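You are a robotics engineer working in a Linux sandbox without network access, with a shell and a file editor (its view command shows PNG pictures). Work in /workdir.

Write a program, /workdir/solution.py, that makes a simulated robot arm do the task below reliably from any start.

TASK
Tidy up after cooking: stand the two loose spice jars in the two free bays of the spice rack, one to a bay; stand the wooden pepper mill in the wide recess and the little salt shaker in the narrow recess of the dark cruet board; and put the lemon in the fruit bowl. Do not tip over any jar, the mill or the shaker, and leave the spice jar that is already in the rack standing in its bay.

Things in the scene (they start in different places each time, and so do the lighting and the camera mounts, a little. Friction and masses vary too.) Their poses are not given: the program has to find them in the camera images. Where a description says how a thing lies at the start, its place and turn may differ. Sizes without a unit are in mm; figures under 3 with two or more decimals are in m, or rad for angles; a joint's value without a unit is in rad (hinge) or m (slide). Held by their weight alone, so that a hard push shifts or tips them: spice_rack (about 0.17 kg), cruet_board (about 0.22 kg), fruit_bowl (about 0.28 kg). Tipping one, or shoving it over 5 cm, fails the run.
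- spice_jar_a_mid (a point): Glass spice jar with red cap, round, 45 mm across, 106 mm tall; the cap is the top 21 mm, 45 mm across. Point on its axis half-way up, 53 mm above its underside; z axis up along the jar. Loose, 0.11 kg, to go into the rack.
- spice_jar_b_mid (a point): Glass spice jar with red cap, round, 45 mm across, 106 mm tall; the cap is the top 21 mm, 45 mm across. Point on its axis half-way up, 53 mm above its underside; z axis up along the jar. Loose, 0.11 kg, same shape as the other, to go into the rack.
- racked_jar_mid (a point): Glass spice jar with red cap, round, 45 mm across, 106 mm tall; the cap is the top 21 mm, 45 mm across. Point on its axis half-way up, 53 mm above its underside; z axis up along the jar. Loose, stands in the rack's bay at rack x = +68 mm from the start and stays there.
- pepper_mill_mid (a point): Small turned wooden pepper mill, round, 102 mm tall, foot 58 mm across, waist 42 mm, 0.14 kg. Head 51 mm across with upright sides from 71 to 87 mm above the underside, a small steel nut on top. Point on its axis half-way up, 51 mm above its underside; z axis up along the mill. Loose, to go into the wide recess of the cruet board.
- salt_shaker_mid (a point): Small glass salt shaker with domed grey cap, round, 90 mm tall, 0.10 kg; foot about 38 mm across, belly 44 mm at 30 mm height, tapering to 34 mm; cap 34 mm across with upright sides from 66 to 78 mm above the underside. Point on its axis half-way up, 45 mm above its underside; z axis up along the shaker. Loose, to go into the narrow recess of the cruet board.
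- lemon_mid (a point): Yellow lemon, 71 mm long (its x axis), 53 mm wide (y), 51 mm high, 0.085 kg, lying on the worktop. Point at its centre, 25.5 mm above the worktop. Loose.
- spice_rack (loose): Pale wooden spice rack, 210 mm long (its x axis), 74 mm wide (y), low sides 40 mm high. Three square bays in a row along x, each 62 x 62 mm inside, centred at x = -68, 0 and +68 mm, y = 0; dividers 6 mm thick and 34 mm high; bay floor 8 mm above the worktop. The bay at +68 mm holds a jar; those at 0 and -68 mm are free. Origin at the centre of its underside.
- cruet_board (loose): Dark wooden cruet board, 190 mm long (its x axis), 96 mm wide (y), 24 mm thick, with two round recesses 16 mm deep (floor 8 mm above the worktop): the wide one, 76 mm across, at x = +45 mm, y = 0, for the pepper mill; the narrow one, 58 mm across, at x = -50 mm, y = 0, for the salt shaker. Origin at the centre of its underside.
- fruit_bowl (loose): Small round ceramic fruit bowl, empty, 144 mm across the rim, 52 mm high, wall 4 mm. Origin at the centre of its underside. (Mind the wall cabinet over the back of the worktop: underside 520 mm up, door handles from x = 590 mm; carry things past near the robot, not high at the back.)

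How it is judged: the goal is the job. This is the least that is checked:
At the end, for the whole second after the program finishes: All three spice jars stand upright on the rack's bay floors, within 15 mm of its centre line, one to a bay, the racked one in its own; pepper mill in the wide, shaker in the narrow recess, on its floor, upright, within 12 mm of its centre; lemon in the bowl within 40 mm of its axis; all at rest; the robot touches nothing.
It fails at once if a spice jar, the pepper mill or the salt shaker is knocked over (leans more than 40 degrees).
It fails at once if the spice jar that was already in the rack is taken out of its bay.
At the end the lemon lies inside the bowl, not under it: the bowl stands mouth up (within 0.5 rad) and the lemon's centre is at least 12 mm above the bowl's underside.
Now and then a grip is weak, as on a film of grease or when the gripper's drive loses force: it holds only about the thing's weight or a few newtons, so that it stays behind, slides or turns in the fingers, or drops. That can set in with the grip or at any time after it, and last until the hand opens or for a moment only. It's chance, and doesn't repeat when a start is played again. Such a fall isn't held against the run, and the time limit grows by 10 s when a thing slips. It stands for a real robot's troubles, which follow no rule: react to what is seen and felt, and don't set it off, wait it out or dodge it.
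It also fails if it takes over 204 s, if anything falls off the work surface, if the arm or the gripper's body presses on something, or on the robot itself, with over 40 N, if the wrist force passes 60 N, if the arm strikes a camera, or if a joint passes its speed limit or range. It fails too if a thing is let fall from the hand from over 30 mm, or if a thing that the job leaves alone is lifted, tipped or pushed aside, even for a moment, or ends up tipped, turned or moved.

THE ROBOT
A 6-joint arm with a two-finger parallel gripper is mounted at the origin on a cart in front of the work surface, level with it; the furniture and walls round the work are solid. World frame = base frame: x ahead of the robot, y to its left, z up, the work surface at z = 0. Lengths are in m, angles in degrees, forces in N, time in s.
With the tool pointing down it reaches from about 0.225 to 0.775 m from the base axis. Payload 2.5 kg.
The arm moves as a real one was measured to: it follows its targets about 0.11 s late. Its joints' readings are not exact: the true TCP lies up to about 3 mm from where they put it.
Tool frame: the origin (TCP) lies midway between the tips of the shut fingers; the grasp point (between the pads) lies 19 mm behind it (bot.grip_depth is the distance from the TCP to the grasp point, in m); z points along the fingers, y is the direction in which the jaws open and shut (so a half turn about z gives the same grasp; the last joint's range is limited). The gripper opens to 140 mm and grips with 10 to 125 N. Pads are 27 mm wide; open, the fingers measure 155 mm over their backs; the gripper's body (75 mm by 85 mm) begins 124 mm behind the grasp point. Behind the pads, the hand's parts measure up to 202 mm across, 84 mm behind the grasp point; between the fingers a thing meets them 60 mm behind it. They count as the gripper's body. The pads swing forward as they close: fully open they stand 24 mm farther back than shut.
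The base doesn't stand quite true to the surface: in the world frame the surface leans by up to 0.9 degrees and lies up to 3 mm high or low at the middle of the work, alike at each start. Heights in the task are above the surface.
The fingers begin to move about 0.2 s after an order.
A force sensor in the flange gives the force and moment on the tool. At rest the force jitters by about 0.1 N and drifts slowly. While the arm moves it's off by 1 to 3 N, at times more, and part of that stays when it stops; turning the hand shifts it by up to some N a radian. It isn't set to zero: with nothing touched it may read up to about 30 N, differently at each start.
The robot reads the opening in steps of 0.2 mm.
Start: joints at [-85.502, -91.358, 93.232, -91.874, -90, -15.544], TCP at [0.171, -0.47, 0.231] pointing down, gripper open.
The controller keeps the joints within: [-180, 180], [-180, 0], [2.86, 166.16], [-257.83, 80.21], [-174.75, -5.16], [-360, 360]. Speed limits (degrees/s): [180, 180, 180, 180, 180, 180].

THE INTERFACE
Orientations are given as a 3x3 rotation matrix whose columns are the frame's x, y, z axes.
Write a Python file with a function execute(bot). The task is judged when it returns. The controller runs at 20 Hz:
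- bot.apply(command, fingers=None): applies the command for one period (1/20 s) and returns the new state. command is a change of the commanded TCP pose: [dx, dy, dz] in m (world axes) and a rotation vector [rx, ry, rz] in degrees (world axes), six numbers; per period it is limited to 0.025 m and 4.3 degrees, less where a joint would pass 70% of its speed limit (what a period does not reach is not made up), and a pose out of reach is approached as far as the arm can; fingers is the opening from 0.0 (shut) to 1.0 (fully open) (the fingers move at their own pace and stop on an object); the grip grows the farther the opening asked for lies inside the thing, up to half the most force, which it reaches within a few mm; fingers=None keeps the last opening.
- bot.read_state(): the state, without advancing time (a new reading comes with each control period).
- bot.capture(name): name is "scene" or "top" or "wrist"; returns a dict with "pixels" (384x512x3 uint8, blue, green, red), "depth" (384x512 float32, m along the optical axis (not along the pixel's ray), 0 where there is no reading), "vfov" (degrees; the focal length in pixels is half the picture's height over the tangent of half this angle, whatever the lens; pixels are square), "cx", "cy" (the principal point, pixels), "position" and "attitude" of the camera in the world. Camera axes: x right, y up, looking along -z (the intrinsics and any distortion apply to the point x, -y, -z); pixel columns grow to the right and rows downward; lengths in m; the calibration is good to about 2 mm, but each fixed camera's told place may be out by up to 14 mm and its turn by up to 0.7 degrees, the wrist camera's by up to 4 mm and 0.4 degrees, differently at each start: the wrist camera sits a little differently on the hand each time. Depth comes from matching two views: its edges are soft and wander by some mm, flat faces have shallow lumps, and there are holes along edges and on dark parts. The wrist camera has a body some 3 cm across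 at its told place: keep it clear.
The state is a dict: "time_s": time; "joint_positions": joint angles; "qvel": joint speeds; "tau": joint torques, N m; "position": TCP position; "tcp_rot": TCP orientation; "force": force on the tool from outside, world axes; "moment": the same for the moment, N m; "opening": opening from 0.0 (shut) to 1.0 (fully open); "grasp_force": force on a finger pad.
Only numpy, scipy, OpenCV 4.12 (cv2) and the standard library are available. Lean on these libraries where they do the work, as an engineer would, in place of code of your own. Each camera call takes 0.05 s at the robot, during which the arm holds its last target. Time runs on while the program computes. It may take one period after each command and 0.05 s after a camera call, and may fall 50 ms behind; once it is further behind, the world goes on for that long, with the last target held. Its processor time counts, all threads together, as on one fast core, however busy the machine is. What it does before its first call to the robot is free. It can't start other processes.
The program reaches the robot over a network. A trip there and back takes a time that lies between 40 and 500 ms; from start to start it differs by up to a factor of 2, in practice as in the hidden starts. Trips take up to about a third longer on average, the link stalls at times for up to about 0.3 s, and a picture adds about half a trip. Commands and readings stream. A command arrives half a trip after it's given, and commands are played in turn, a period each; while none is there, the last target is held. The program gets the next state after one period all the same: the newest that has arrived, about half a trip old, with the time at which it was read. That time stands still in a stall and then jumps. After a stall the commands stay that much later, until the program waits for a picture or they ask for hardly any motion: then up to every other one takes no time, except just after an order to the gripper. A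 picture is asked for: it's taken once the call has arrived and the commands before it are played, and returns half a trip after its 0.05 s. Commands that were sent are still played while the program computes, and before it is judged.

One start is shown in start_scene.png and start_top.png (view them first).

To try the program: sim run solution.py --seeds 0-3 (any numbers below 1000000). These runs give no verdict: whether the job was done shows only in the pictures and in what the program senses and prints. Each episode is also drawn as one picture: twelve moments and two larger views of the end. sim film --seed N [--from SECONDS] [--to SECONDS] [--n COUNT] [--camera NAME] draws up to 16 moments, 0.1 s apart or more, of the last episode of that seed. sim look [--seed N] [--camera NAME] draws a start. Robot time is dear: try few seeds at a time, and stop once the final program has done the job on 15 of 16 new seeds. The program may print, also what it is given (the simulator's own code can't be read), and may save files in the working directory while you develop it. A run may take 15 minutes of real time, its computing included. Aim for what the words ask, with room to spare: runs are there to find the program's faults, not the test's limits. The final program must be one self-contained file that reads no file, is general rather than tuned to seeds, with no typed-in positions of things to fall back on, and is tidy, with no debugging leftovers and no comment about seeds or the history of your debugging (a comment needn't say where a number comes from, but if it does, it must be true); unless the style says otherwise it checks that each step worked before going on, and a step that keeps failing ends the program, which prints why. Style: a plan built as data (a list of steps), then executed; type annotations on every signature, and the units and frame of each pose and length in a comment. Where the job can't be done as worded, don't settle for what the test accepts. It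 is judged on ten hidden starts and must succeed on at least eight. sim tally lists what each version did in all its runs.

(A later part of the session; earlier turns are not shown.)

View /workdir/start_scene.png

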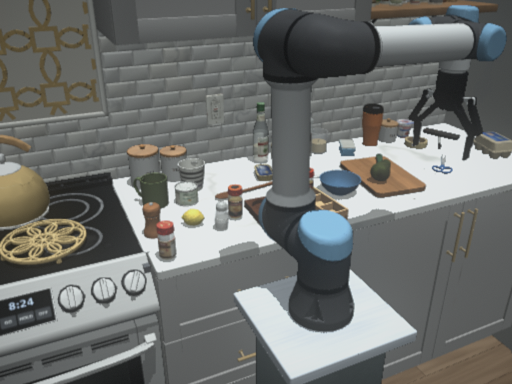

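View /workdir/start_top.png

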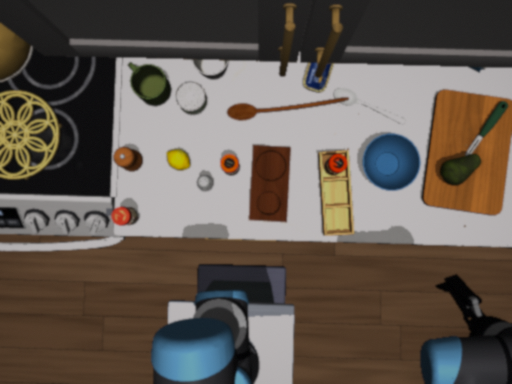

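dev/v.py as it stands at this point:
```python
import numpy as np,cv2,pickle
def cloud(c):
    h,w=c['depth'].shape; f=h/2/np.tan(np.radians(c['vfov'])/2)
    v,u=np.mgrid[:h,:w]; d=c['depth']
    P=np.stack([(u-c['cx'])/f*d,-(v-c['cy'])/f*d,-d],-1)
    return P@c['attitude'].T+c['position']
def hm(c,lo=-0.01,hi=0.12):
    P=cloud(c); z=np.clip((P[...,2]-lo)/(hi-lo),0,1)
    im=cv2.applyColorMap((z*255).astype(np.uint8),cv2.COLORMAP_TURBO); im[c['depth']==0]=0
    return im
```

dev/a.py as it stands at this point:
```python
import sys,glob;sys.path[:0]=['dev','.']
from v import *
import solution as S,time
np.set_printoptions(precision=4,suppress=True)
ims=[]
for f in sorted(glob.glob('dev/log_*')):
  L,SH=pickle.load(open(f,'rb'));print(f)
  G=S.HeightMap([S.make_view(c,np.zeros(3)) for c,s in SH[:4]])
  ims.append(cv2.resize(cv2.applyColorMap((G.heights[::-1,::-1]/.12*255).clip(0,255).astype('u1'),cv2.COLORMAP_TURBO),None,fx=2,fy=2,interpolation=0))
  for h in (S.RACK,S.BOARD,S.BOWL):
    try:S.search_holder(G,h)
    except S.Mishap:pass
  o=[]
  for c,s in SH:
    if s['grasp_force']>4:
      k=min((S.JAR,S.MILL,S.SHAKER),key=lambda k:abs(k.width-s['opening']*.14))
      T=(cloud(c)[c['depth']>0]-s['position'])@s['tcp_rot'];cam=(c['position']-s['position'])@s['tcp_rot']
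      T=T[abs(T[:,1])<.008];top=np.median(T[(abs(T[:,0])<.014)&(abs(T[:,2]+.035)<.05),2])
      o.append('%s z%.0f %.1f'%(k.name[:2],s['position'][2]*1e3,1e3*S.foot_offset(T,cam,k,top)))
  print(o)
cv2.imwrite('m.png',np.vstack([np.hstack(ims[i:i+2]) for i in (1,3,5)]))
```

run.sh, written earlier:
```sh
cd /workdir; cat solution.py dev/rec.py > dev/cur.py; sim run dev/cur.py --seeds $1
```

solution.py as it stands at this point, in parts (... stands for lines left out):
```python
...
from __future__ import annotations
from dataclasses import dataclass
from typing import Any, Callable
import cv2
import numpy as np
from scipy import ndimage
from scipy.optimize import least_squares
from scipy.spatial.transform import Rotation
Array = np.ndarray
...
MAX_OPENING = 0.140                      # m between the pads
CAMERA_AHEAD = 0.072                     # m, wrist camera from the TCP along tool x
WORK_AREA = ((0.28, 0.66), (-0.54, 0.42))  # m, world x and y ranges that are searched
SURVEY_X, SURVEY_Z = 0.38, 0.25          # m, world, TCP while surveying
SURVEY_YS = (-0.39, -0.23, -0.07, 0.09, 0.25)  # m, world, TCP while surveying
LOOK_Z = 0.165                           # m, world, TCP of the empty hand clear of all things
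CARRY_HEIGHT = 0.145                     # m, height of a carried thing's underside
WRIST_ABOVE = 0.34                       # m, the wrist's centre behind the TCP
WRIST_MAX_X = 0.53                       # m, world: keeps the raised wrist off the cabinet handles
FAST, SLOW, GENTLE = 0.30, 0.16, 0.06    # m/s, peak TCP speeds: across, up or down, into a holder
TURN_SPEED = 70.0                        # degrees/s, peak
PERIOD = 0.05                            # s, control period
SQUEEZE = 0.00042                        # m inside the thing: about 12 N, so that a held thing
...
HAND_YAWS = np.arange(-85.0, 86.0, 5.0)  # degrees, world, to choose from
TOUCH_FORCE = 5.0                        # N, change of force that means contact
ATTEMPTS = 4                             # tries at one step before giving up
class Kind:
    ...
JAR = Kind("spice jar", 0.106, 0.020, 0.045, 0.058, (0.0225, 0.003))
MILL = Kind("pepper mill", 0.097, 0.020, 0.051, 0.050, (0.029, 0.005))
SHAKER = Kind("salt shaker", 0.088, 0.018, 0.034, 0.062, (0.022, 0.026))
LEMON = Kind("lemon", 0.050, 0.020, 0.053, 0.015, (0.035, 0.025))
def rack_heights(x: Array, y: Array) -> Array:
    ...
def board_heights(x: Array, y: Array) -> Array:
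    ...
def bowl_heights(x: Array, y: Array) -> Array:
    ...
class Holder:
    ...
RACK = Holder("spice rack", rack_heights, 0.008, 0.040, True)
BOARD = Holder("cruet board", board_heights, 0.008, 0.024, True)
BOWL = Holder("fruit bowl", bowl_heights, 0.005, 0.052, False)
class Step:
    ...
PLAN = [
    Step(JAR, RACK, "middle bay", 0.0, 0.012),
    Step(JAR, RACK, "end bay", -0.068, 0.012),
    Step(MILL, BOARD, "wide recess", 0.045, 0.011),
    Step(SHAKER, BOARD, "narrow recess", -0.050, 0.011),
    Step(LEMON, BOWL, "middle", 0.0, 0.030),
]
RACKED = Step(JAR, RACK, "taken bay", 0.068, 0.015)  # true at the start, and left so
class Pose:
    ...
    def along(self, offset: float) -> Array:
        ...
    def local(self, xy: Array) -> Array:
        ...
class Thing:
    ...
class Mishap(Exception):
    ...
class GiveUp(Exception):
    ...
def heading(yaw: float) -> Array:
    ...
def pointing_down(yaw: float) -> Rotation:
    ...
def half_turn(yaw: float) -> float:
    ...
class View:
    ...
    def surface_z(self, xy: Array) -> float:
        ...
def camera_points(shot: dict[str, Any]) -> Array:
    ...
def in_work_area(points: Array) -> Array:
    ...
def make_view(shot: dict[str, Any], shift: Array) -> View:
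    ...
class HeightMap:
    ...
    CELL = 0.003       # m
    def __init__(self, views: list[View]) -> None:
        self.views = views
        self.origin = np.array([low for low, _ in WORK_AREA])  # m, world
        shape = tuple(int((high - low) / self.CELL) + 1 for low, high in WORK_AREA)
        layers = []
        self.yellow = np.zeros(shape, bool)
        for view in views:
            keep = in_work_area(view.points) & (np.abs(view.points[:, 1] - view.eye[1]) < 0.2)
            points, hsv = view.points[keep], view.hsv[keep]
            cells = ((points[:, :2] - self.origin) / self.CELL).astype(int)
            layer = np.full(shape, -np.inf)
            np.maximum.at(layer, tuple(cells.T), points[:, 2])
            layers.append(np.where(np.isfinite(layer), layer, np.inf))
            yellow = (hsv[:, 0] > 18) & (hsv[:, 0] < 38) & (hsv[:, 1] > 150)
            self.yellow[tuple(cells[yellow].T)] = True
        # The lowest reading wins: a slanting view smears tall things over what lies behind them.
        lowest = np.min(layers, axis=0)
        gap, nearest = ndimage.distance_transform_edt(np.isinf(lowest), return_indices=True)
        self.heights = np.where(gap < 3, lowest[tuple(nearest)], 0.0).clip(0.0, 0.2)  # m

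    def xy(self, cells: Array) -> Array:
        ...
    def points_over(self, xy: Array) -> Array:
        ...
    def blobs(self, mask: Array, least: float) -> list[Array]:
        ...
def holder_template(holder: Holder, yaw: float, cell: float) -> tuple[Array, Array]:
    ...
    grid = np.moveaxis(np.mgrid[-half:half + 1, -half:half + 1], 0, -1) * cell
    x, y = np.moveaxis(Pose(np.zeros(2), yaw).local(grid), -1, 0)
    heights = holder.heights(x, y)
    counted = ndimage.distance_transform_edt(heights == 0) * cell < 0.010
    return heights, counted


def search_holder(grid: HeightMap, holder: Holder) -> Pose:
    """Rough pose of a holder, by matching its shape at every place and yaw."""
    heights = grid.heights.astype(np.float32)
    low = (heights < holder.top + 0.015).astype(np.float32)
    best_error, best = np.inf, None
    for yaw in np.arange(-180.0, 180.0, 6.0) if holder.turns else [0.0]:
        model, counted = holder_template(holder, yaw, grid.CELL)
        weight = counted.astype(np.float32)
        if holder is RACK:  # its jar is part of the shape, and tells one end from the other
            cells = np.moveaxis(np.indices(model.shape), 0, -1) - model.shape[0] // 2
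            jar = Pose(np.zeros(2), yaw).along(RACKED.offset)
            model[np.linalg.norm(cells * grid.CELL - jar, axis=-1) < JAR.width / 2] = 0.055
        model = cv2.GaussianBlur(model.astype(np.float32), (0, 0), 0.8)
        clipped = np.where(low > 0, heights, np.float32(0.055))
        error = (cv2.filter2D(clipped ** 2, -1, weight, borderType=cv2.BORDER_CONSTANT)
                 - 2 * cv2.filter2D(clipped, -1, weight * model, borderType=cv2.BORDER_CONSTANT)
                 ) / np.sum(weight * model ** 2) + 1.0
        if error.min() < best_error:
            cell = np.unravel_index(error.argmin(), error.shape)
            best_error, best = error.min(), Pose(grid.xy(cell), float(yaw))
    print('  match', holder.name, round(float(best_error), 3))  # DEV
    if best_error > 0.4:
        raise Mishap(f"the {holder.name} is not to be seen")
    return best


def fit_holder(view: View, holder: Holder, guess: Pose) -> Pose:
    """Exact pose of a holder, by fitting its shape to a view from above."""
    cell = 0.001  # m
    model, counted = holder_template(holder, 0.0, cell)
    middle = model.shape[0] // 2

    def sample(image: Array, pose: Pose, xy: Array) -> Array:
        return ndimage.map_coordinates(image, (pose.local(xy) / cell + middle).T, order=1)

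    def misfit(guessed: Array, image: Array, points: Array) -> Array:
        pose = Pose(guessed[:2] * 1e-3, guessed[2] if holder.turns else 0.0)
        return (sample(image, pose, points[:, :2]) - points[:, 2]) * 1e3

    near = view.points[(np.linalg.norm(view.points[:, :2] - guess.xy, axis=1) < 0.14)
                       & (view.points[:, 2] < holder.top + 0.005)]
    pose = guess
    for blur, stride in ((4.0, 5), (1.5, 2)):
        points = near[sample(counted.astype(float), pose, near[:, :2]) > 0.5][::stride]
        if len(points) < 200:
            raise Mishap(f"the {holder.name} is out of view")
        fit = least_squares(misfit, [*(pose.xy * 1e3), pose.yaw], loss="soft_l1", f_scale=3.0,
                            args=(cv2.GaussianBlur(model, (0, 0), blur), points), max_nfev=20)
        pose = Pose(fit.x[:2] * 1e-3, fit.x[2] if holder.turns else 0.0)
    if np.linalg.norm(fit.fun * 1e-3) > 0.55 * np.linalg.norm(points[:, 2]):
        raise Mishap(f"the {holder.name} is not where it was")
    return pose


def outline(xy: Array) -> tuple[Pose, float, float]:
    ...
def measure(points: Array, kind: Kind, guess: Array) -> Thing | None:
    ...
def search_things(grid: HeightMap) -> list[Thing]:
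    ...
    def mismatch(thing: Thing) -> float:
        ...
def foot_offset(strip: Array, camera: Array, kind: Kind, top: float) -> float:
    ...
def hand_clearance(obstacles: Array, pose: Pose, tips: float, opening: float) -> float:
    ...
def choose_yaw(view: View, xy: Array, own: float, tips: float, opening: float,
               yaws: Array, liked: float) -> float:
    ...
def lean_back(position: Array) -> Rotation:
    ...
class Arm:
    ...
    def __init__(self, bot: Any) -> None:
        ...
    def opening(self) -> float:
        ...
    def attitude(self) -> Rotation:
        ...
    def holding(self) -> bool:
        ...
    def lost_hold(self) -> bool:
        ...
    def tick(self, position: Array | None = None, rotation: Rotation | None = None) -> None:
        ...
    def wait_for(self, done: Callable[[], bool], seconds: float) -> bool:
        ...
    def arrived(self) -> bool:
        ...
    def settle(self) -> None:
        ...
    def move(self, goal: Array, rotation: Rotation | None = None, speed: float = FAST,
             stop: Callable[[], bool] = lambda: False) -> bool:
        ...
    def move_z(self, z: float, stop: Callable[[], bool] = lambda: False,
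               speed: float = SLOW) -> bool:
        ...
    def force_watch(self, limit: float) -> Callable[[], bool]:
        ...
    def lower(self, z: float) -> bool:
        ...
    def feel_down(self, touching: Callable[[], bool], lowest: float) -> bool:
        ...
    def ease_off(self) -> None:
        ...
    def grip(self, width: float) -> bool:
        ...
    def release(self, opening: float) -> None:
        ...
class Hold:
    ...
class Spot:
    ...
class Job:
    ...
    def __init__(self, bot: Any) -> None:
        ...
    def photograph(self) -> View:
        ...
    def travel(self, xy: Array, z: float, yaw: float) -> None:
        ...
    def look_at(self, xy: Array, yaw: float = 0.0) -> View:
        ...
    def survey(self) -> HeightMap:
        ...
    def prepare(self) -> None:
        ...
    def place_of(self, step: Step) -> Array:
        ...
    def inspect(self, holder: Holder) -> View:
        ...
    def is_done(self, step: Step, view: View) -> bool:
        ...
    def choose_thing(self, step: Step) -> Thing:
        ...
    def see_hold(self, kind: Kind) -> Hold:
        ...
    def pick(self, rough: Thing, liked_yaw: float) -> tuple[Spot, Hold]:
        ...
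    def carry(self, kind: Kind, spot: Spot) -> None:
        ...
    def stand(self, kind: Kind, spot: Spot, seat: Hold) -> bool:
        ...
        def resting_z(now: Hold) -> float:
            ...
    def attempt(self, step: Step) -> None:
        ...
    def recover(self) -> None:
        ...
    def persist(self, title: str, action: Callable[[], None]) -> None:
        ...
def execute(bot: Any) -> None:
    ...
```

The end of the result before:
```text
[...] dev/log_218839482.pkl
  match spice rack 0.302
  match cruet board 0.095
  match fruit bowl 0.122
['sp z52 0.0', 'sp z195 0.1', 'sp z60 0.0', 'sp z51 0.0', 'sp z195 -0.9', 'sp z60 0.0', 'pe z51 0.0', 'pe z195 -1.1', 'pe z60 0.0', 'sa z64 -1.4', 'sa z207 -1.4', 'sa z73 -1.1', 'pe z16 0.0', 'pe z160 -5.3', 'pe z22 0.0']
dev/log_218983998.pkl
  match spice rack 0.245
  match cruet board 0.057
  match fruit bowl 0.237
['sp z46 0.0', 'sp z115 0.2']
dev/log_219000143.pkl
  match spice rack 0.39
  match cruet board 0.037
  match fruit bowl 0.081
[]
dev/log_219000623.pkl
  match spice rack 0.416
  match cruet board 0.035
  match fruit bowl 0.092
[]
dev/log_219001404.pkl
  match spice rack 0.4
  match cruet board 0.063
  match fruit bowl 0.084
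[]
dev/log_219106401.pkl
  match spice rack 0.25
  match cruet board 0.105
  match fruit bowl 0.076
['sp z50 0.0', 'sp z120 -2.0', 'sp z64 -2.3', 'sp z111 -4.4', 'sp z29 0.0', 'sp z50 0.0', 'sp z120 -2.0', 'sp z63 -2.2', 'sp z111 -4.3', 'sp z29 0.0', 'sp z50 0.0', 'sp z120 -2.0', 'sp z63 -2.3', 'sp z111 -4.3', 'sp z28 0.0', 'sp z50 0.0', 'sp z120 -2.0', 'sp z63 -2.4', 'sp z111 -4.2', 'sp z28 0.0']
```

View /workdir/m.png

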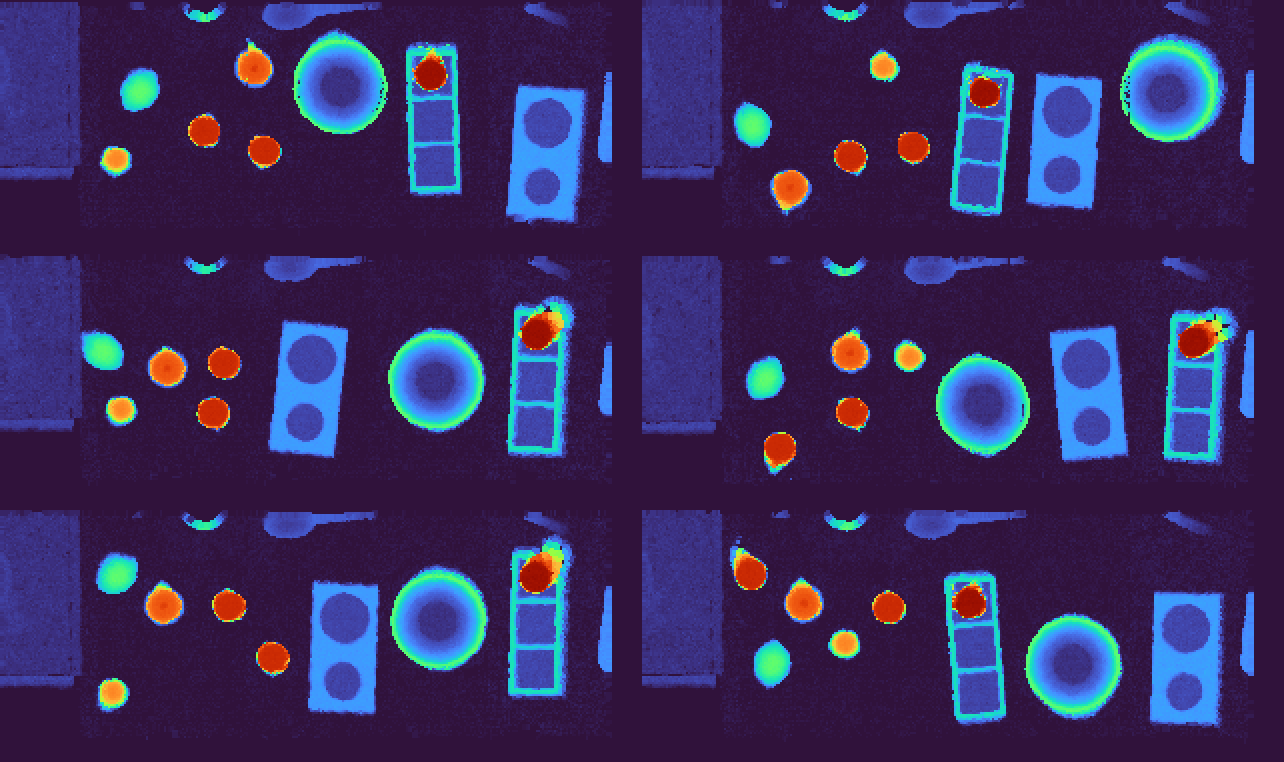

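```bash
cd /workdir; python3 - <<'E'
s=open('solution.py').read()
def rep(a,b):
    global s
    assert s.count(a)==1,a
    s=s.replace(a,b)
rep('''            layer = np.full(shape, -np.inf)
            np.maximum.at(layer, tuple(cells.T), points[:, 2])
            layers.append(np.where(np.isfinite(layer), layer, np.inf))
''','''            total, count = np.zeros(shape), np.zeros(shape)
            np.add.at(total, tuple(cells.T), points[:, 2])
            np.add.at(count, tuple(cells.T), 1.0)
            layers.append(np.where(count > 0, total / count.clip(1.0), np.inf))
''')
a=s.index("def search_holder");b=s.index("def fit_holder")
s=s[:a]+'''def search_holder(grid: HeightMap, holder: Holder) -> Pose:
    """Rough pose of a holder, by matching its shape at every place and yaw."""
    def summed(image: Array, kernel: Array) -> Array:
        return cv2.filter2D(image, -1, kernel, borderType=cv2.BORDER_CONSTANT)

    low = (grid.heights < holder.top + 0.010).astype(float)  # what stands in it does not count
    best_error, best = np.inf, None
    for yaw in np.arange(-180.0, 180.0, 5.0) if holder.turns else [0.0]:
        model, counted = holder_template(holder, yaw, grid.CELL)
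        model = cv2.GaussianBlur(model, (0, 0), 0.8) * counted
        error = (summed(low * grid.heights ** 2, counted.astype(float))
                 - 2 * summed(low * grid.heights, model)) / np.sum(model ** 2) + 1.0
        if holder is RACK:  # its jar tells one end from the other
            shift = np.round(-RACKED.offset * heading(yaw) / grid.CELL).astype(int)
            error[np.roll(grid.heights, shift, axis=(0, 1)) < JAR.top] = np.inf
        if error.min() < best_error:
            cell = np.unravel_index(error.argmin(), error.shape)
            best_error, best = error.min(), Pose(grid.xy(cell), float(yaw))
    print('  match', holder.name, round(float(best_error), 3), best)  # DEV
    if best_error > 0.6:
        raise Mishap(f"the {holder.name} is not to be seen")
    return best


'''+s[b:]
open('solution.py','w').write(s)
E
cat > dev/a.py <<'E'
import sys,glob;sys.path[:0]=['dev','.']
from v import *
import solution as S,time
np.set_printoptions(precision=3,suppress=True)
for f in sorted(glob.glob('dev/log_*')):
  L,SH=pickle.load(open(f,'rb'));t=time.process_time()
  G=S.HeightMap([S.make_view(c,np.zeros(3)) for c,s in SH[:4]])
  for h in (S.RACK,S.BOARD,S.BOWL):
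    p=S.search_holder(G,h)
    i,j=((p.xy-G.origin)/G.CELL).astype(int);H=G.heights.copy();G.heights[max(i-38,0):i+38,max(j-24,0):j+24]=0
    try:print('     without:',end='');S.search_holder(G,h)
    except S.Mishap:pass
    G.heights=H
  print(f,[t.kind.name for t in S.search_things(G)],time.process_time()-t)
E
python3 dev/a.py
```

```text
  match spice rack 0.213 Pose(xy=array([ 0.462, -0.077]), yaw=-5.0)
     without:  match spice rack 0.893 Pose(xy=array([ 0.552, -0.002]), yaw=170.0)
  match cruet board 0.039 Pose(xy=array([ 0.492, -0.221]), yaw=-5.0)
     without:  match cruet board 0.537 Pose(xy=array([ 0.492, -0.404]), yaw=-100.0)
  match fruit bowl 0.214 Pose(xy=array([ 0.513, -0.371]), yaw=0.0)
     without:  match fruit bowl 0.563 Pose(xy=array([ 0.522, -0.236]), yaw=0.0)
dev/log_218809000.pkl ['pepper mill', 'spice jar', 'salt shaker', 'spice jar', 'spice jar', 'lemon'] 1.6624849080000001
  match spice rack 0.334 Pose(xy=array([ 0.48 , -0.227]), yaw=0.0)
     without:  match spice rack 0.819 Pose(xy=array([ 0.468, -0.023]), yaw=135.0)
  match cruet board 0.064 Pose(xy=array([ 0.431, -0.395]), yaw=-5.0)
     without:  match cruet board 0.518 Pose(xy=array([ 0.56 , -0.059]), yaw=20.0)
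  match fruit bowl 0.22 Pose(xy=array([ 0.534, -0.089]), yaw=0.0)
     without:  match fruit bowl 0.504 Pose(xy=array([ 0.462, -0.419]), yaw=0.0)
dev/log_218839482.pkl ['salt shaker', 'spice jar', 'spice jar', 'spice jar', 'pepper mill', 'lemon'] 1.647845207
  match spice rack 0.245 Pose(xy=array([ 0.45 , -0.089]), yaw=-5.0)
     without:  match spice rack 0.952 Pose(xy=array([0.354, 0.148]), yaw=-20.0)
  match cruet board 0.026 Pose(xy=array([ 0.45 , -0.212]), yaw=-5.0)
     without:  match cruet board 0.521 Pose(xy=array([ 0.51 , -0.404]), yaw=-95.0)
  match fruit bowl 0.224 Pose(xy=array([ 0.522, -0.371]), yaw=0.0)
     without:  match fruit bowl 0.57 Pose(xy=array([ 0.483, -0.191]), yaw=0.0)
dev/log_218983998.pkl ['pepper mill', 'spice jar', 'spice jar', 'spice jar', 'salt shaker', 'lemon'] 1.612455079
  match spice rack 0.525 Pose(xy=array([ 0.471, -0.383]), yaw=-5.0)
     without:  match spice rack 0.749 Pose(xy=array([0.513, 0.01 ]), yaw=90.0)
  match cruet board 0.029 Pose(xy=array([ 0.459, -0.041]), yaw=-5.0)
     without:  match cruet board 0.52 Pose(xy=array([ 0.45 , -0.386]), yaw=0.0)
  match fruit bowl 0.054 Pose(xy=array([ 0.471, -0.233]), yaw=0.0)
     without:  match fruit bowl 0.586 Pose(xy=array([ 0.492, -0.028]), yaw=0.0)
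dev/log_219000143.pkl ['spice jar', 'salt shaker', 'pepper mill', 'spice jar', 'spice jar', 'lemon'] 1.6358655459999998
  match spice rack 0.576 Pose(xy=array([ 0.462, -0.407]), yaw=-5.0)
     without:  match spice rack 0.848 Pose(xy=array([0.414, 0.289]), yaw=-120.0)
  match cruet board 0.02 Pose(xy=array([ 0.453, -0.248]), yaw=5.0)
     without:  match cruet board 0.515 Pose(xy=array([ 0.489, -0.413]), yaw=-5.0)
  match fruit bowl 0.18 Pose(xy=array([ 0.434, -0.089]), yaw=0.0)
     without:  match fruit bowl 0.586 Pose(xy=array([ 0.48, -0.23]), yaw=0.0)
dev/log_219000623.pkl ['spice jar', 'spice jar', 'salt shaker', 'pepper mill', 'spice jar', 'lemon'] 1.630443918
  match spice rack 0.422 Pose(xy=array([ 0.486, -0.383]), yaw=0.0)
     without:  match spice rack 0.803 Pose(xy=array([ 0.477, -0.034]), yaw=120.0)
  match cruet board 0.046 Pose(xy=array([ 0.45 , -0.092]), yaw=0.0)
     without:  match cruet board 0.532 Pose(xy=array([ 0.441, -0.383]), yaw=-180.0)
  match fruit bowl 0.077 Pose(xy=array([ 0.492, -0.236]), yaw=0.0)
     without:  match fruit bowl 0.589 Pose(xy=array([ 0.48 , -0.107]), yaw=0.0)
dev/log_219001404.pkl ['salt shaker', 'spice jar', 'spice jar', 'pepper mill', 'spice jar', 'lemon'] 1.6223037040000001
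  match spice rack 0.198 Pose(xy=array([ 0.453, -0.077]), yaw=5.0)
     without:  match spice rack 0.736 Pose(xy=array([0.513, 0.326]), yaw=-45.0)
  match cruet board 0.077 Pose(xy=array([ 0.434, -0.392]), yaw=0.0)
     without:  match cruet board 0.521 Pose(xy=array([ 0.417, -0.188]), yaw=-90.0)
  match fruit bowl 0.064 Pose(xy=array([ 0.425, -0.224]), yaw=0.0)
     without:  match fruit bowl 0.549 Pose(xy=array([ 0.465, -0.383]), yaw=0.0)
dev/log_219106401.pkl ['salt shaker', 'spice jar', 'spice jar', 'pepper mill', 'spice jar', 'lemon'] 1.6607215059999998
```

```bash
cd /workdir; sed -i 's/best_error > 0.6/best_error > 0.7/; s/round(float(best_error), 3), best)/round(float(best_error), 3))/' solution.py; mkdir -p dev/old; mv dev/log_* dev/old; sh dev/run.sh 5-8
```

```text
seed 5: ran (110.26 s, 1.59 s of it while the program computed)
  peaks (forces smoothed over 0.04 s; joint_speed as a share of its limit): {'wrist_N': 16.45, 'joint_speed': 0.42}
  printed:
      match spice rack 0.344
      match cruet board 0.029
      match fruit bowl 0.124
    16 s: finding the things: done
    [-0.0033 -0.0007  0.    ] [('spice', [0.471, -0.383], -5.0), ('cruet', [0.458, -0.041], -5.0), ('fruit', [0.471, -0.23], 0.0)] [('spic', [0.423, 0.103]), ('salt', [0.429, 0.241]), ('pepp', [0.49, 0.172]), ('spic', [0.497, 0.086]), ('spic', [0.542, -0.382]), ('lemo', [0.514, 0.268])]
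      hold -48.3 -48.2 foot -0.6 F 9.8 w 44.2
      down True gap 0.0 top -48.2 34.1917
      seen [0.  0.4] 8.7
    37 s: spice jar to the spice rack's middle bay: done
      hold -48.3 -48.2 foot -1.7 F 10.7 w 44.2
      down True gap -0.1 top -48.2 52.4083
      seen [-1.5 -0.4] 8.8
    55 s: spice jar to the spice rack's end bay: done
      hold -46.8 -46.7 foot -0.5 F 11.2 w 50.3
      down True gap 0.1 top -46.8 69.1167
      seen [ 0.6 -0.1] 8.5
    72 s: pepper mill to the cruet board's wide recess: done
      hold -25.5 -25.4 foot -1.9 F 10.4 w 32.2
      down True gap -0.1 top -25.5 85.1333
      seen [-0.2  0. ] 8.1
    87 s: salt shaker to the cruet board's narrow recess: done
      hold -34.6 -34.5 foot 0.0 F 10.8 w 50.8
      down True gap 0.1 top -34.5 105.65
      seen [0.2 0.3] 5.2
    108 s: lemon to the fruit bowl's middle: done
    /workdir/dev/log_219332999.pkl
seed 6: ran (117.98 s, 1.66 s of it while the program computed)
  peaks (forces smoothed over 0.04 s; joint_speed as a share of its limit): {'wrist_N': 14.72, 'joint_speed': 0.43}
  printed:
      match spice rack 0.33
      match cruet board 0.047
      match fruit bowl 0.145
    17 s: finding the things: done
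    [ 0.0004 -0.0002  0.    ] [('spice', [0.486, -0.383], 0.0), ('cruet', [0.45, -0.092], 0.0), ('fruit', [0.492, -0.233], 0.0)] [('salt', [0.386, 0.255]), ('spic', [0.438, 0.013]), ('spic', [0.514, 0.079]), ('pepp', [0.515, 0.177]), ('spic', [0.558, -0.381]), ('lemo', [0.56, 0.247])]
      hold -47.7 -47.6 foot -1.2 F 9.8 w 44.2
      down True gap 0.1 top -47.6 36.1417
      seen [0.4 0.5] 8.3
    39 s: spice jar to the spice rack's middle bay: done
      hold -47.6 -47.6 foot -1.2 F 9.5 w 44.2
      down True gap -0.2 top -47.6 54.9083
      seen [-0.6 -0.2] 8.2
    57 s: spice jar to the spice rack's end bay: done
      hold -46.2 -46.2 foot -0.9 F 10.2 w 50.0
      down True gap 0.1 top -46.1 73.4583
      seen [0.4 0.5] 8.2
    76 s: pepper mill to the cruet board's wide recess: done
      hold -24.9 -25.0 foot -2.2 F 10.1 w 32.7
      down True gap 0.0 top -25.1 91.525
      seen [-0.1 -0.3] 7.8
    94 s: salt shaker to the cruet board's narrow recess: done
      hold -34.0 -33.9 foot 0.0 F 10.5 w 50.8
      down True gap 0.0 top -33.9 113.2333
      seen [-0.9  0.6] 5.1
    116 s: lemon to the fruit bowl's middle: done
    /workdir/dev/log_219333809.pkl
seed 7: ran (110.46 s, 1.53 s of it while the program computed)
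  peaks (forces smoothed over 0.04 s; joint_speed as a share of its limit): {'wrist_N': 16.1, 'joint_speed': 0.43}
  printed:
      match spice rack 0.32
      match cruet board 0.028
      match fruit bowl 0.143
    16 s: finding the things: done
    [0.0002 0.0021 0.    ] [('spice', [0.458, -0.404], -5.0), ('cruet', [0.452, -0.248], 5.0), ('fruit', [0.434, -0.089], 0.0)] [('spic', [0.371, 0.217]), ('spic', [0.423, 0.108]), ('salt', [0.507, 0.021]), ('pepp', [0.511, 0.11]), ('spic', [0.529, -0.406]), ('lemo', [0.475, 0.238])]
      hold -48.5 -48.4 foot -0.1 F 10.0 w 44.2
      down True gap 0.0 top -48.3 34.575
      seen [0.5 0.5] 8.6
    37 s: spice jar to the spice rack's middle bay: done
      hold -48.6 -48.5 foot -1.2 F 9.6 w 44.2
      down True gap -0.4 top -48.5 54.0667
      seen [-1.4 -0.9] 8.7
    56 s: spice jar to the spice rack's end bay: done
      hold -47.0 -46.9 foot -0.9 F 11.0 w 50.3
      down True gap 0.3 top -47.0 71.025
      seen [ 0.5 -0.3] 8.5
    74 s: pepper mill to the cruet board's wide recess: done
      hold -26.0 -25.8 foot 0.8 F 10.2 w 32.7
      down True gap -0.5 top -25.9 87.6083
      seen [ 0. -0.] 8.0
    90 s: salt shaker to the cruet board's narrow recess: done
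      hold -34.7 -34.6 foot 0.0 F 10.1 w 51.0
      down True gap -0.1 top -34.6 105.8917
      seen [-1.1 -0.2] 5.2
    109 s: lemon to the fruit bowl's middle: done
    /workdir/dev/log_219334591.pkl
seed 8: ran (117.63 s, 1.5 s of it while the program computed)
  peaks (forces smoothed over 0.04 s; joint_speed as a share of its limit): {'wrist_N': 15.26, 'joint_speed': 0.43}
  printed:
      match spice rack 0.194
      match cruet board 0.05
      match fruit bowl 0.138
    17 s: finding the things: done
    [0.0005 0.0015 0.    ] [('spice', [0.452, -0.077], 5.0), ('cruet', [0.434, -0.392], 0.0), ('fruit', [0.426, -0.224], 0.0)] [('salt', [0.457, 0.118]), ('spic', [0.512, 0.052]), ('pepp', [0.519, 0.181]), ('spic', [0.52, -0.069]), ('spic', [0.564, 0.26]), ('lemo', [0.428, 0.228])]
      hold -48.5 -48.5 foot 0.1 F 10.2 w 44.2
      down True gap -0.0 top -48.4 32.6167
      seen [-0.1 -0.2] 8.8
    35 s: spice jar to the spice rack's middle bay: done
      hold -48.7 -48.7 foot -0.9 F 9.6 w 44.2
      down True gap -0.2 top -48.6 50.6167
      seen [-1.5  0.2] 8.9
    53 s: spice jar to the spice rack's end bay: done
      hold -47.0 -46.9 foot -0.7 F 19.9 w 49.5
      down True gap 0.4 top -46.9 72.275
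      seen [ 0.6 -0.3] 8.6
    75 s: pepper mill to the cruet board's wide recess: done
      hold -25.8 -25.7 foot -2.0 F 13.5 w 32.4
      down True gap -0.1 top -25.6 92.4833
      seen [-0.5  0. ] 8.1
    95 s: salt shaker to the cruet board's narrow recess: done
      hold -34.7 -34.7 foot 0.0 F 10.3 w 51.0
      down True gap 0.1 top -34.7 112.825
      seen [-0.5 -0.3] 5.3
    116 s: lemon to the fruit bowl's middle: done
    /workdir/dev/log_219339790.pkl
seed 5 drawn, picture: /workdir/pics/film_14_5.png
seed 6 drawn, picture: /workdir/pics/film_14_6.png
seed 7 drawn, picture: /workdir/pics/film_14_7.png
seed 8 drawn, picture: /workdir/pics/film_14_8.png
4 run
```

```bash
cd /workdir; cat > dev/scan.py <<'E'
import sys,glob,pickle,numpy as np
for f in sys.argv[1:]:
  L,SH=pickle.load(open(f,'rb'));print(f)
  F=np.array([s['grasp_force'] for c,g,s in L]);T=np.array([s['time_s'] for c,g,s in L]);Z=np.array([s['position'][2] for c,g,s in L])
  on=np.flatnonzero(np.diff((F>.5).astype(int)))
  for a,b in zip(on[::2],on[1::2]):
    x=F[a+8:b-2]
    if len(x)>3: print('  %.1f-%.1f F min %.1f (t=%.1f) med %.1f max %.1f zend %.3f'%(T[a],T[b],x.min(),T[a+8+x.argmin()],np.median(x),x.max(),Z[b]))
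E
python3 dev/scan.py dev/log_*; mv dev/log_* dev/old; sh dev/run.sh 9-14 | grep -v match
```

```text
dev/log_219332999.pkl
  25.4-34.5 F min 6.1 (t=25.8) med 9.8 max 10.5 zend 0.066
  43.1-52.7 F min 8.5 (t=43.5) med 10.7 max 11.7 zend 0.066
  61.9-69.4 F min 9.8 (t=62.6) med 11.2 max 12.1 zend 0.057
  77.4-85.4 F min 9.3 (t=77.8) med 10.4 max 12.1 zend 0.069
  96.3-106.0 F min 6.6 (t=96.7) med 10.8 max 11.4 zend 0.019
dev/log_219333809.pkl
  26.8-36.5 F min 6.5 (t=27.2) med 9.8 max 10.5 zend 0.071
  45.5-55.3 F min 6.1 (t=45.9) med 9.5 max 10.2 zend 0.072
  64.8-73.8 F min 5.1 (t=65.2) med 10.2 max 11.0 zend 0.063
  82.6-91.9 F min 4.4 (t=83.0) med 10.1 max 10.9 zend 0.075
  103.1-113.6 F min 1.0 (t=103.5) med 10.5 max 11.0 zend 0.025
dev/log_219334591.pkl
  25.6-34.9 F min 6.5 (t=25.9) med 10.0 max 10.7 zend 0.068
  44.5-54.4 F min 6.1 (t=44.9) med 9.6 max 10.3 zend 0.069
  63.1-71.3 F min 9.6 (t=63.8) med 11.0 max 11.8 zend 0.060
  79.1-87.9 F min 4.3 (t=79.5) med 10.2 max 11.6 zend 0.072
  97.2-106.2 F min 7.3 (t=97.6) med 10.1 max 10.7 zend 0.022
dev/log_219339790.pkl
  24.5-33.0 F min 6.7 (t=24.9) med 10.2 max 10.9 zend 0.067
  41.6-51.0 F min 6.0 (t=42.0) med 9.6 max 10.2 zend 0.068
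  62.3-72.7 F min 3.7 (t=62.8) med 19.9 max 20.9 zend 0.060
  82.2-92.9 F min 3.7 (t=82.7) med 13.5 max 14.2 zend 0.072
  103.2-113.2 F min 1.3 (t=103.6) med 10.3 max 10.9 zend 0.022
seed 9: ran (120.15 s, 1.44 s of it while the program computed)
  peaks (forces smoothed over 0.04 s; joint_speed as a share of its limit): {'wrist_N': 14.72, 'joint_speed': 0.42}
  printed:
    17 s: finding the things: done
    [-0.0009 -0.001   0.    ] [('spice', [0.444, -0.386], 5.0), ('cruet', [0.426, -0.26], 5.0), ('fruit', [0.492, -0.11], 0.0)] [('pepp', [0.421, 0.252]), ('spic', [0.44, 0.019]), ('spic', [0.437, 0.108]), ('spic', [0.514, -0.378]), ('salt', [0.523, 0.028]), ('lemo', [0.526, 0.27])]
      hold -47.0 -46.9 foot -0.5 F 11.6 w 44.0
      down True gap 0.1 top -46.9 36.4
      seen [-0.1  1. ] 8.2
    39 s: spice jar to the spice rack's middle bay: done
      hold -47.1 -46.9 foot -0.5 F 11.6 w 44.0
      down True gap 0.1 top -46.9 55.6
      seen [-0.4  0.4] 8.3
    58 s: spice jar to the spice rack's end bay: done
      hold -45.5 -45.4 foot -1.3 F 11.3 w 50.0
      down True gap 0.0 top -45.4 76.1167
      seen [-0.1 -0.3] 8.2
    79 s: pepper mill to the cruet board's wide recess: done
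      hold -24.3 -24.4 foot -0.7 F 9.7 w 32.9
      down True gap 0.1 top -24.4 94.1
      seen [ 0.6 -0.7] 7.5
    96 s: salt shaker to the cruet board's narrow recess: done
      hold -33.3 -33.2 foot 0.0 F 10.3 w 50.6
      down True gap 0.2 top -33.3 115.4
      seen [0.7 0.2] 5.0
    118 s: lemon to the fruit bowl's middle: done
    /workdir/dev/log_219580668.pkl
seed 10: ran (116.29 s, 1.52 s of it while the program computed)
  peaks (forces smoothed over 0.04 s; joint_speed as a share of its limit): {'wrist_N': 14.74, 'joint_speed': 0.55}
  printed:
    16 s: finding the things: done
    [0.0019 0.0037 0.    ] [('spice', [0.45, -0.4], -5.0), ('cruet', [0.51, -0.268], 5.0), ('fruit', [0.438, -0.074], 0.0)] [('salt', [0.388, 0.234]), ('spic', [0.42, 0.055]), ('spic', [0.49, 0.09]), ('pepp', [0.517, 0.233]), ('spic', [0.519, -0.404]), ('lemo', [0.424, 0.154])]
      hold -48.6 -48.5 foot -1.6 F 9.9 w 44.2
      down True gap 0.1 top -48.5 35.6333
      seen [0.1 0.2] 8.9
    38 s: spice jar to the spice rack's middle bay: done
      hold -48.6 -48.5 foot -1.6 F 10.1 w 44.2
      down True gap -0.1 top -48.5 54.3833
      seen [-1.6 -0.4] 8.8
    56 s: spice jar to the spice rack's end bay: done
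      hold -47.2 -47.2 foot -0.2 F 10.6 w 50.3
      down True gap 0.2 top -47.1 73.775
      seen [0.4 0.5] 8.8
    77 s: pepper mill to the cruet board's wide recess: done
      hold -25.7 -25.7 foot -1.6 F 9.4 w 33.0
      down True gap 0.0 top -25.7 93.0417
      seen [ 0.  -0.6] 8.3
    95 s: salt shaker to the cruet board's narrow recess: done
      hold -34.8 -34.8 foot 0.0 F 11.3 w 51.1
      down True gap 0.1 top -34.8 111.5
      seen [-0.9  0.2] 5.4
    114 s: lemon to the fruit bowl's middle: done
    /workdir/dev/log_219573151.pkl
seed 11: ran (113.67 s, 1.48 s of it while the program computed)
  peaks (forces smoothed over 0.04 s; joint_speed as a share of its limit): {'wrist_N': 14.35, 'joint_speed': 0.42}
  printed:
    17 s: finding the things: done
    [ 0.0027 -0.0012  0.    ] [('spice', [0.471, -0.077], -5.0), ('cruet', [0.432, -0.362], -5.0), ('fruit', [0.495, -0.218], 0.0)] [('spic', [0.427, 0.09]), ('spic', [0.488, 0.144]), ('spic', [0.537, -0.086]), ('pepp', [0.542, 0.052]), ('salt', [0.557, 0.229]), ('lemo', [0.465, 0.217])]
      hold -48.3 -48.3 foot -0.9 F 9.8 w 44.2
      down True gap -0.0 top -48.3 32.0583
      seen [0.2 0. ] 8.6
    35 s: spice jar to the spice rack's middle bay: done
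      hold -48.3 -48.4 foot -1.9 F 10.5 w 44.2
      down True gap -0.1 top -48.3 48.6167
      seen [-1.8 -0.1] 8.7
    51 s: spice jar to the spice rack's end bay: done
      hold -47.0 -46.8 foot -0.5 F 11.4 w 50.1
      down True gap 0.2 top -46.8 68.4167
      seen [ 0.2 -0.4] 8.6
    71 s: pepper mill to the cruet board's wide recess: done
      hold -25.5 -25.5 foot -0.8 F 9.3 w 32.9
      down True gap -0.1 top -25.5 88.8833
      seen [ 0.1 -0.2] 8.0
    91 s: salt shaker to the cruet board's narrow recess: done
      hold -34.5 -34.5 foot 0.0 F 10.6 w 51.0
      down True gap 0.2 top -34.5 108.9333
      seen [ 0.2 -0.3] 5.2
    112 s: lemon to the fruit bowl's middle: done
    /workdir/dev/log_219575821.pkl
seed 12: ran (116.49 s, 1.49 s of it while the program computed)
  peaks (forces smoothed over 0.04 s; joint_speed as a share of its limit): {'wrist_N': 13.85, 'joint_speed': 0.52}
  printed:
    16 s: finding the things: done
    [-0.0015  0.0015  0.    ] [('spice', [0.489, -0.413], -5.0), ('cruet', [0.483, -0.287], -5.0), ('fruit', [0.477, -0.11], 0.0)] [('pepp', [0.37, 0.23]), ('spic', [0.481, 0.029]), ('spic', [0.494, 0.198]), ('spic', [0.555, -0.417]), ('salt', [0.558, 0.007]), ('lemo', [0.526, 0.273])]
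      hold -47.6 -47.6 foot -1.0 F 9.5 w 44.2
      down True gap 0.0 top -47.5 34.8417
      seen [0.1 0.1] 8.3
    37 s: spice jar to the spice rack's middle bay: done
      hold -47.7 -47.7 foot -2.0 F 11.5 w 44.0
      down True gap -0.1 top -47.6 54.325
      seen [-1.8 -0.2] 8.4
    56 s: spice jar to the spice rack's end bay: done
      hold -46.2 -46.1 foot -0.8 F 9.7 w 50.3
      down True gap 0.3 top -46.1 74.0833
      seen [0.2 0.4] 8.3
    77 s: pepper mill to the cruet board's wide recess: done
      hold -25.0 -25.0 foot -1.2 F 14.3 w 32.4
      down True gap -0.2 top -24.9 91.45
      seen [ 0.4 -0.4] 7.7
    94 s: salt shaker to the cruet board's narrow recess: done
      hold -33.9 -33.9 foot 0.0 F 10.3 w 50.6
      down True gap 0.1 top -34.0 111.8583
      seen [-0.9  0.3] 5.0
    115 s: lemon to the fruit bowl's middle: done
    /workdir/dev/log_219575660.pkl
seed 13: ran (117.28 s, 1.54 s of it while the program computed)
  peaks (forces smoothed over 0.04 s; joint_speed as a share of its limit): {'wrist_N': 12.21, 'joint_speed': 0.43}
  printed:
    17 s: finding the things: done
    [-0.0009 -0.0019  0.    ] [('spice', [0.458, -0.356], -5.0), ('cruet', [0.51, -0.236], -5.0), ('fruit', [0.519, -0.086], 0.0)] [('salt', [0.429, 0.202]), ('spic', [0.462, 0.092]), ('pepp', [0.523, 0.27]), ('spic', [0.527, -0.355]), ('spic', [0.558, 0.075]), ('lemo', [0.436, 0.009])]
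      hold -48.3 -48.2 foot -0.3 F 9.9 w 44.2
      down True gap 0.1 top -48.2 36.225
      seen [0.8 0.2] 8.8
    39 s: spice jar to the spice rack's middle bay: done
      hold -48.2 -48.1 foot -1.3 F 10.3 w 44.2
      down True gap 0.2 top -48.1 55.5833
      seen [-1.   0.5] 8.8
    58 s: spice jar to the spice rack's end bay: done
      hold -46.8 -46.7 foot -1.1 F 10.3 w 50.3
      down True gap 0.0 top -46.7 75.85
      seen [0.6 0.3] 8.6
    79 s: pepper mill to the cruet board's wide recess: done
      hold -25.4 -25.3 foot -2.5 F 9.8 w 32.9
      down True gap 0.2 top -25.4 94.9667
      seen [-0.6 -0.3] 8.0
    97 s: salt shaker to the cruet board's narrow recess: done
      hold -34.6 -34.4 foot 0.0 F 10.0 w 51.6
      down True gap -0.0 top -34.4 112.475
      seen [ 0.2 -0.4] 5.1
    115 s: lemon to the fruit bowl's middle: done
    /workdir/dev/log_219686398.pkl
seed 14: ran (111.32 s, 1.52 s of it while the program computed)
  peaks (forces smoothed over 0.04 s; joint_speed as a share of its limit): {'wrist_N': 15.02, 'joint_speed': 0.45}
  printed:
    16 s: finding the things: done
    [0.0012 0.0004 0.    ] [('spice', [0.446, -0.248], 5.0), ('cruet', [0.486, -0.392], 5.0), ('fruit', [0.501, -0.095], 0.0)] [('spic', [0.368, 0.225]), ('salt', [0.423, -0.002]), ('pepp', [0.493, 0.223]), ('spic', [0.516, -0.241]), ('spic', [0.523, 0.141]), ('lemo', [0.567, 0.024])]
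      hold -48.0 -48.0 foot -1.3 F 9.5 w 44.2
      down True gap -0.1 top -47.9 32.7417
      seen [-0.1  0.3] 8.7
    35 s: spice jar to the spice rack's middle bay: done
      hold -47.9 -47.9 foot -0.3 F 9.6 w 44.2
      down True gap -0.1 top -47.8 50.725
      seen [-0.5  0.1] 8.6
    53 s: spice jar to the spice rack's end bay: done
      hold -46.4 -46.3 foot -1.1 F 11.0 w 50.0
      down True gap 0.3 top -46.3 70.95
      seen [ 0.1 -0.1] 8.3
    74 s: pepper mill to the cruet board's wide recess: done
      hold -25.3 -25.4 foot -1.3 F 9.8 w 32.9
      down True gap -0.1 top -25.3 88.5
      seen [0.2 0.8] 7.9
    91 s: salt shaker to the cruet board's narrow recess: done
      hold -34.2 -34.2 foot 0.0 F 10.8 w 50.0
      down True gap -0.1 top -34.1 106.7333
      seen [-1.   0.3] 5.5
    110 s: lemon to the fruit bowl's middle: done
    /workdir/dev/log_219678329.pkl
seed 9 drawn, picture: /workdir/pics/film_20_9.png
seed 10 drawn, picture: /workdir/pics/film_20_10.png
seed 11 drawn, picture: /workdir/pics/film_20_11.png
seed 12 drawn, picture: /workdir/pics/film_20_12.png
seed 13 drawn, picture: /workdir/pics/film_20_13.png
seed 14 drawn, picture: /workdir/pics/film_20_14.png
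6 run
```

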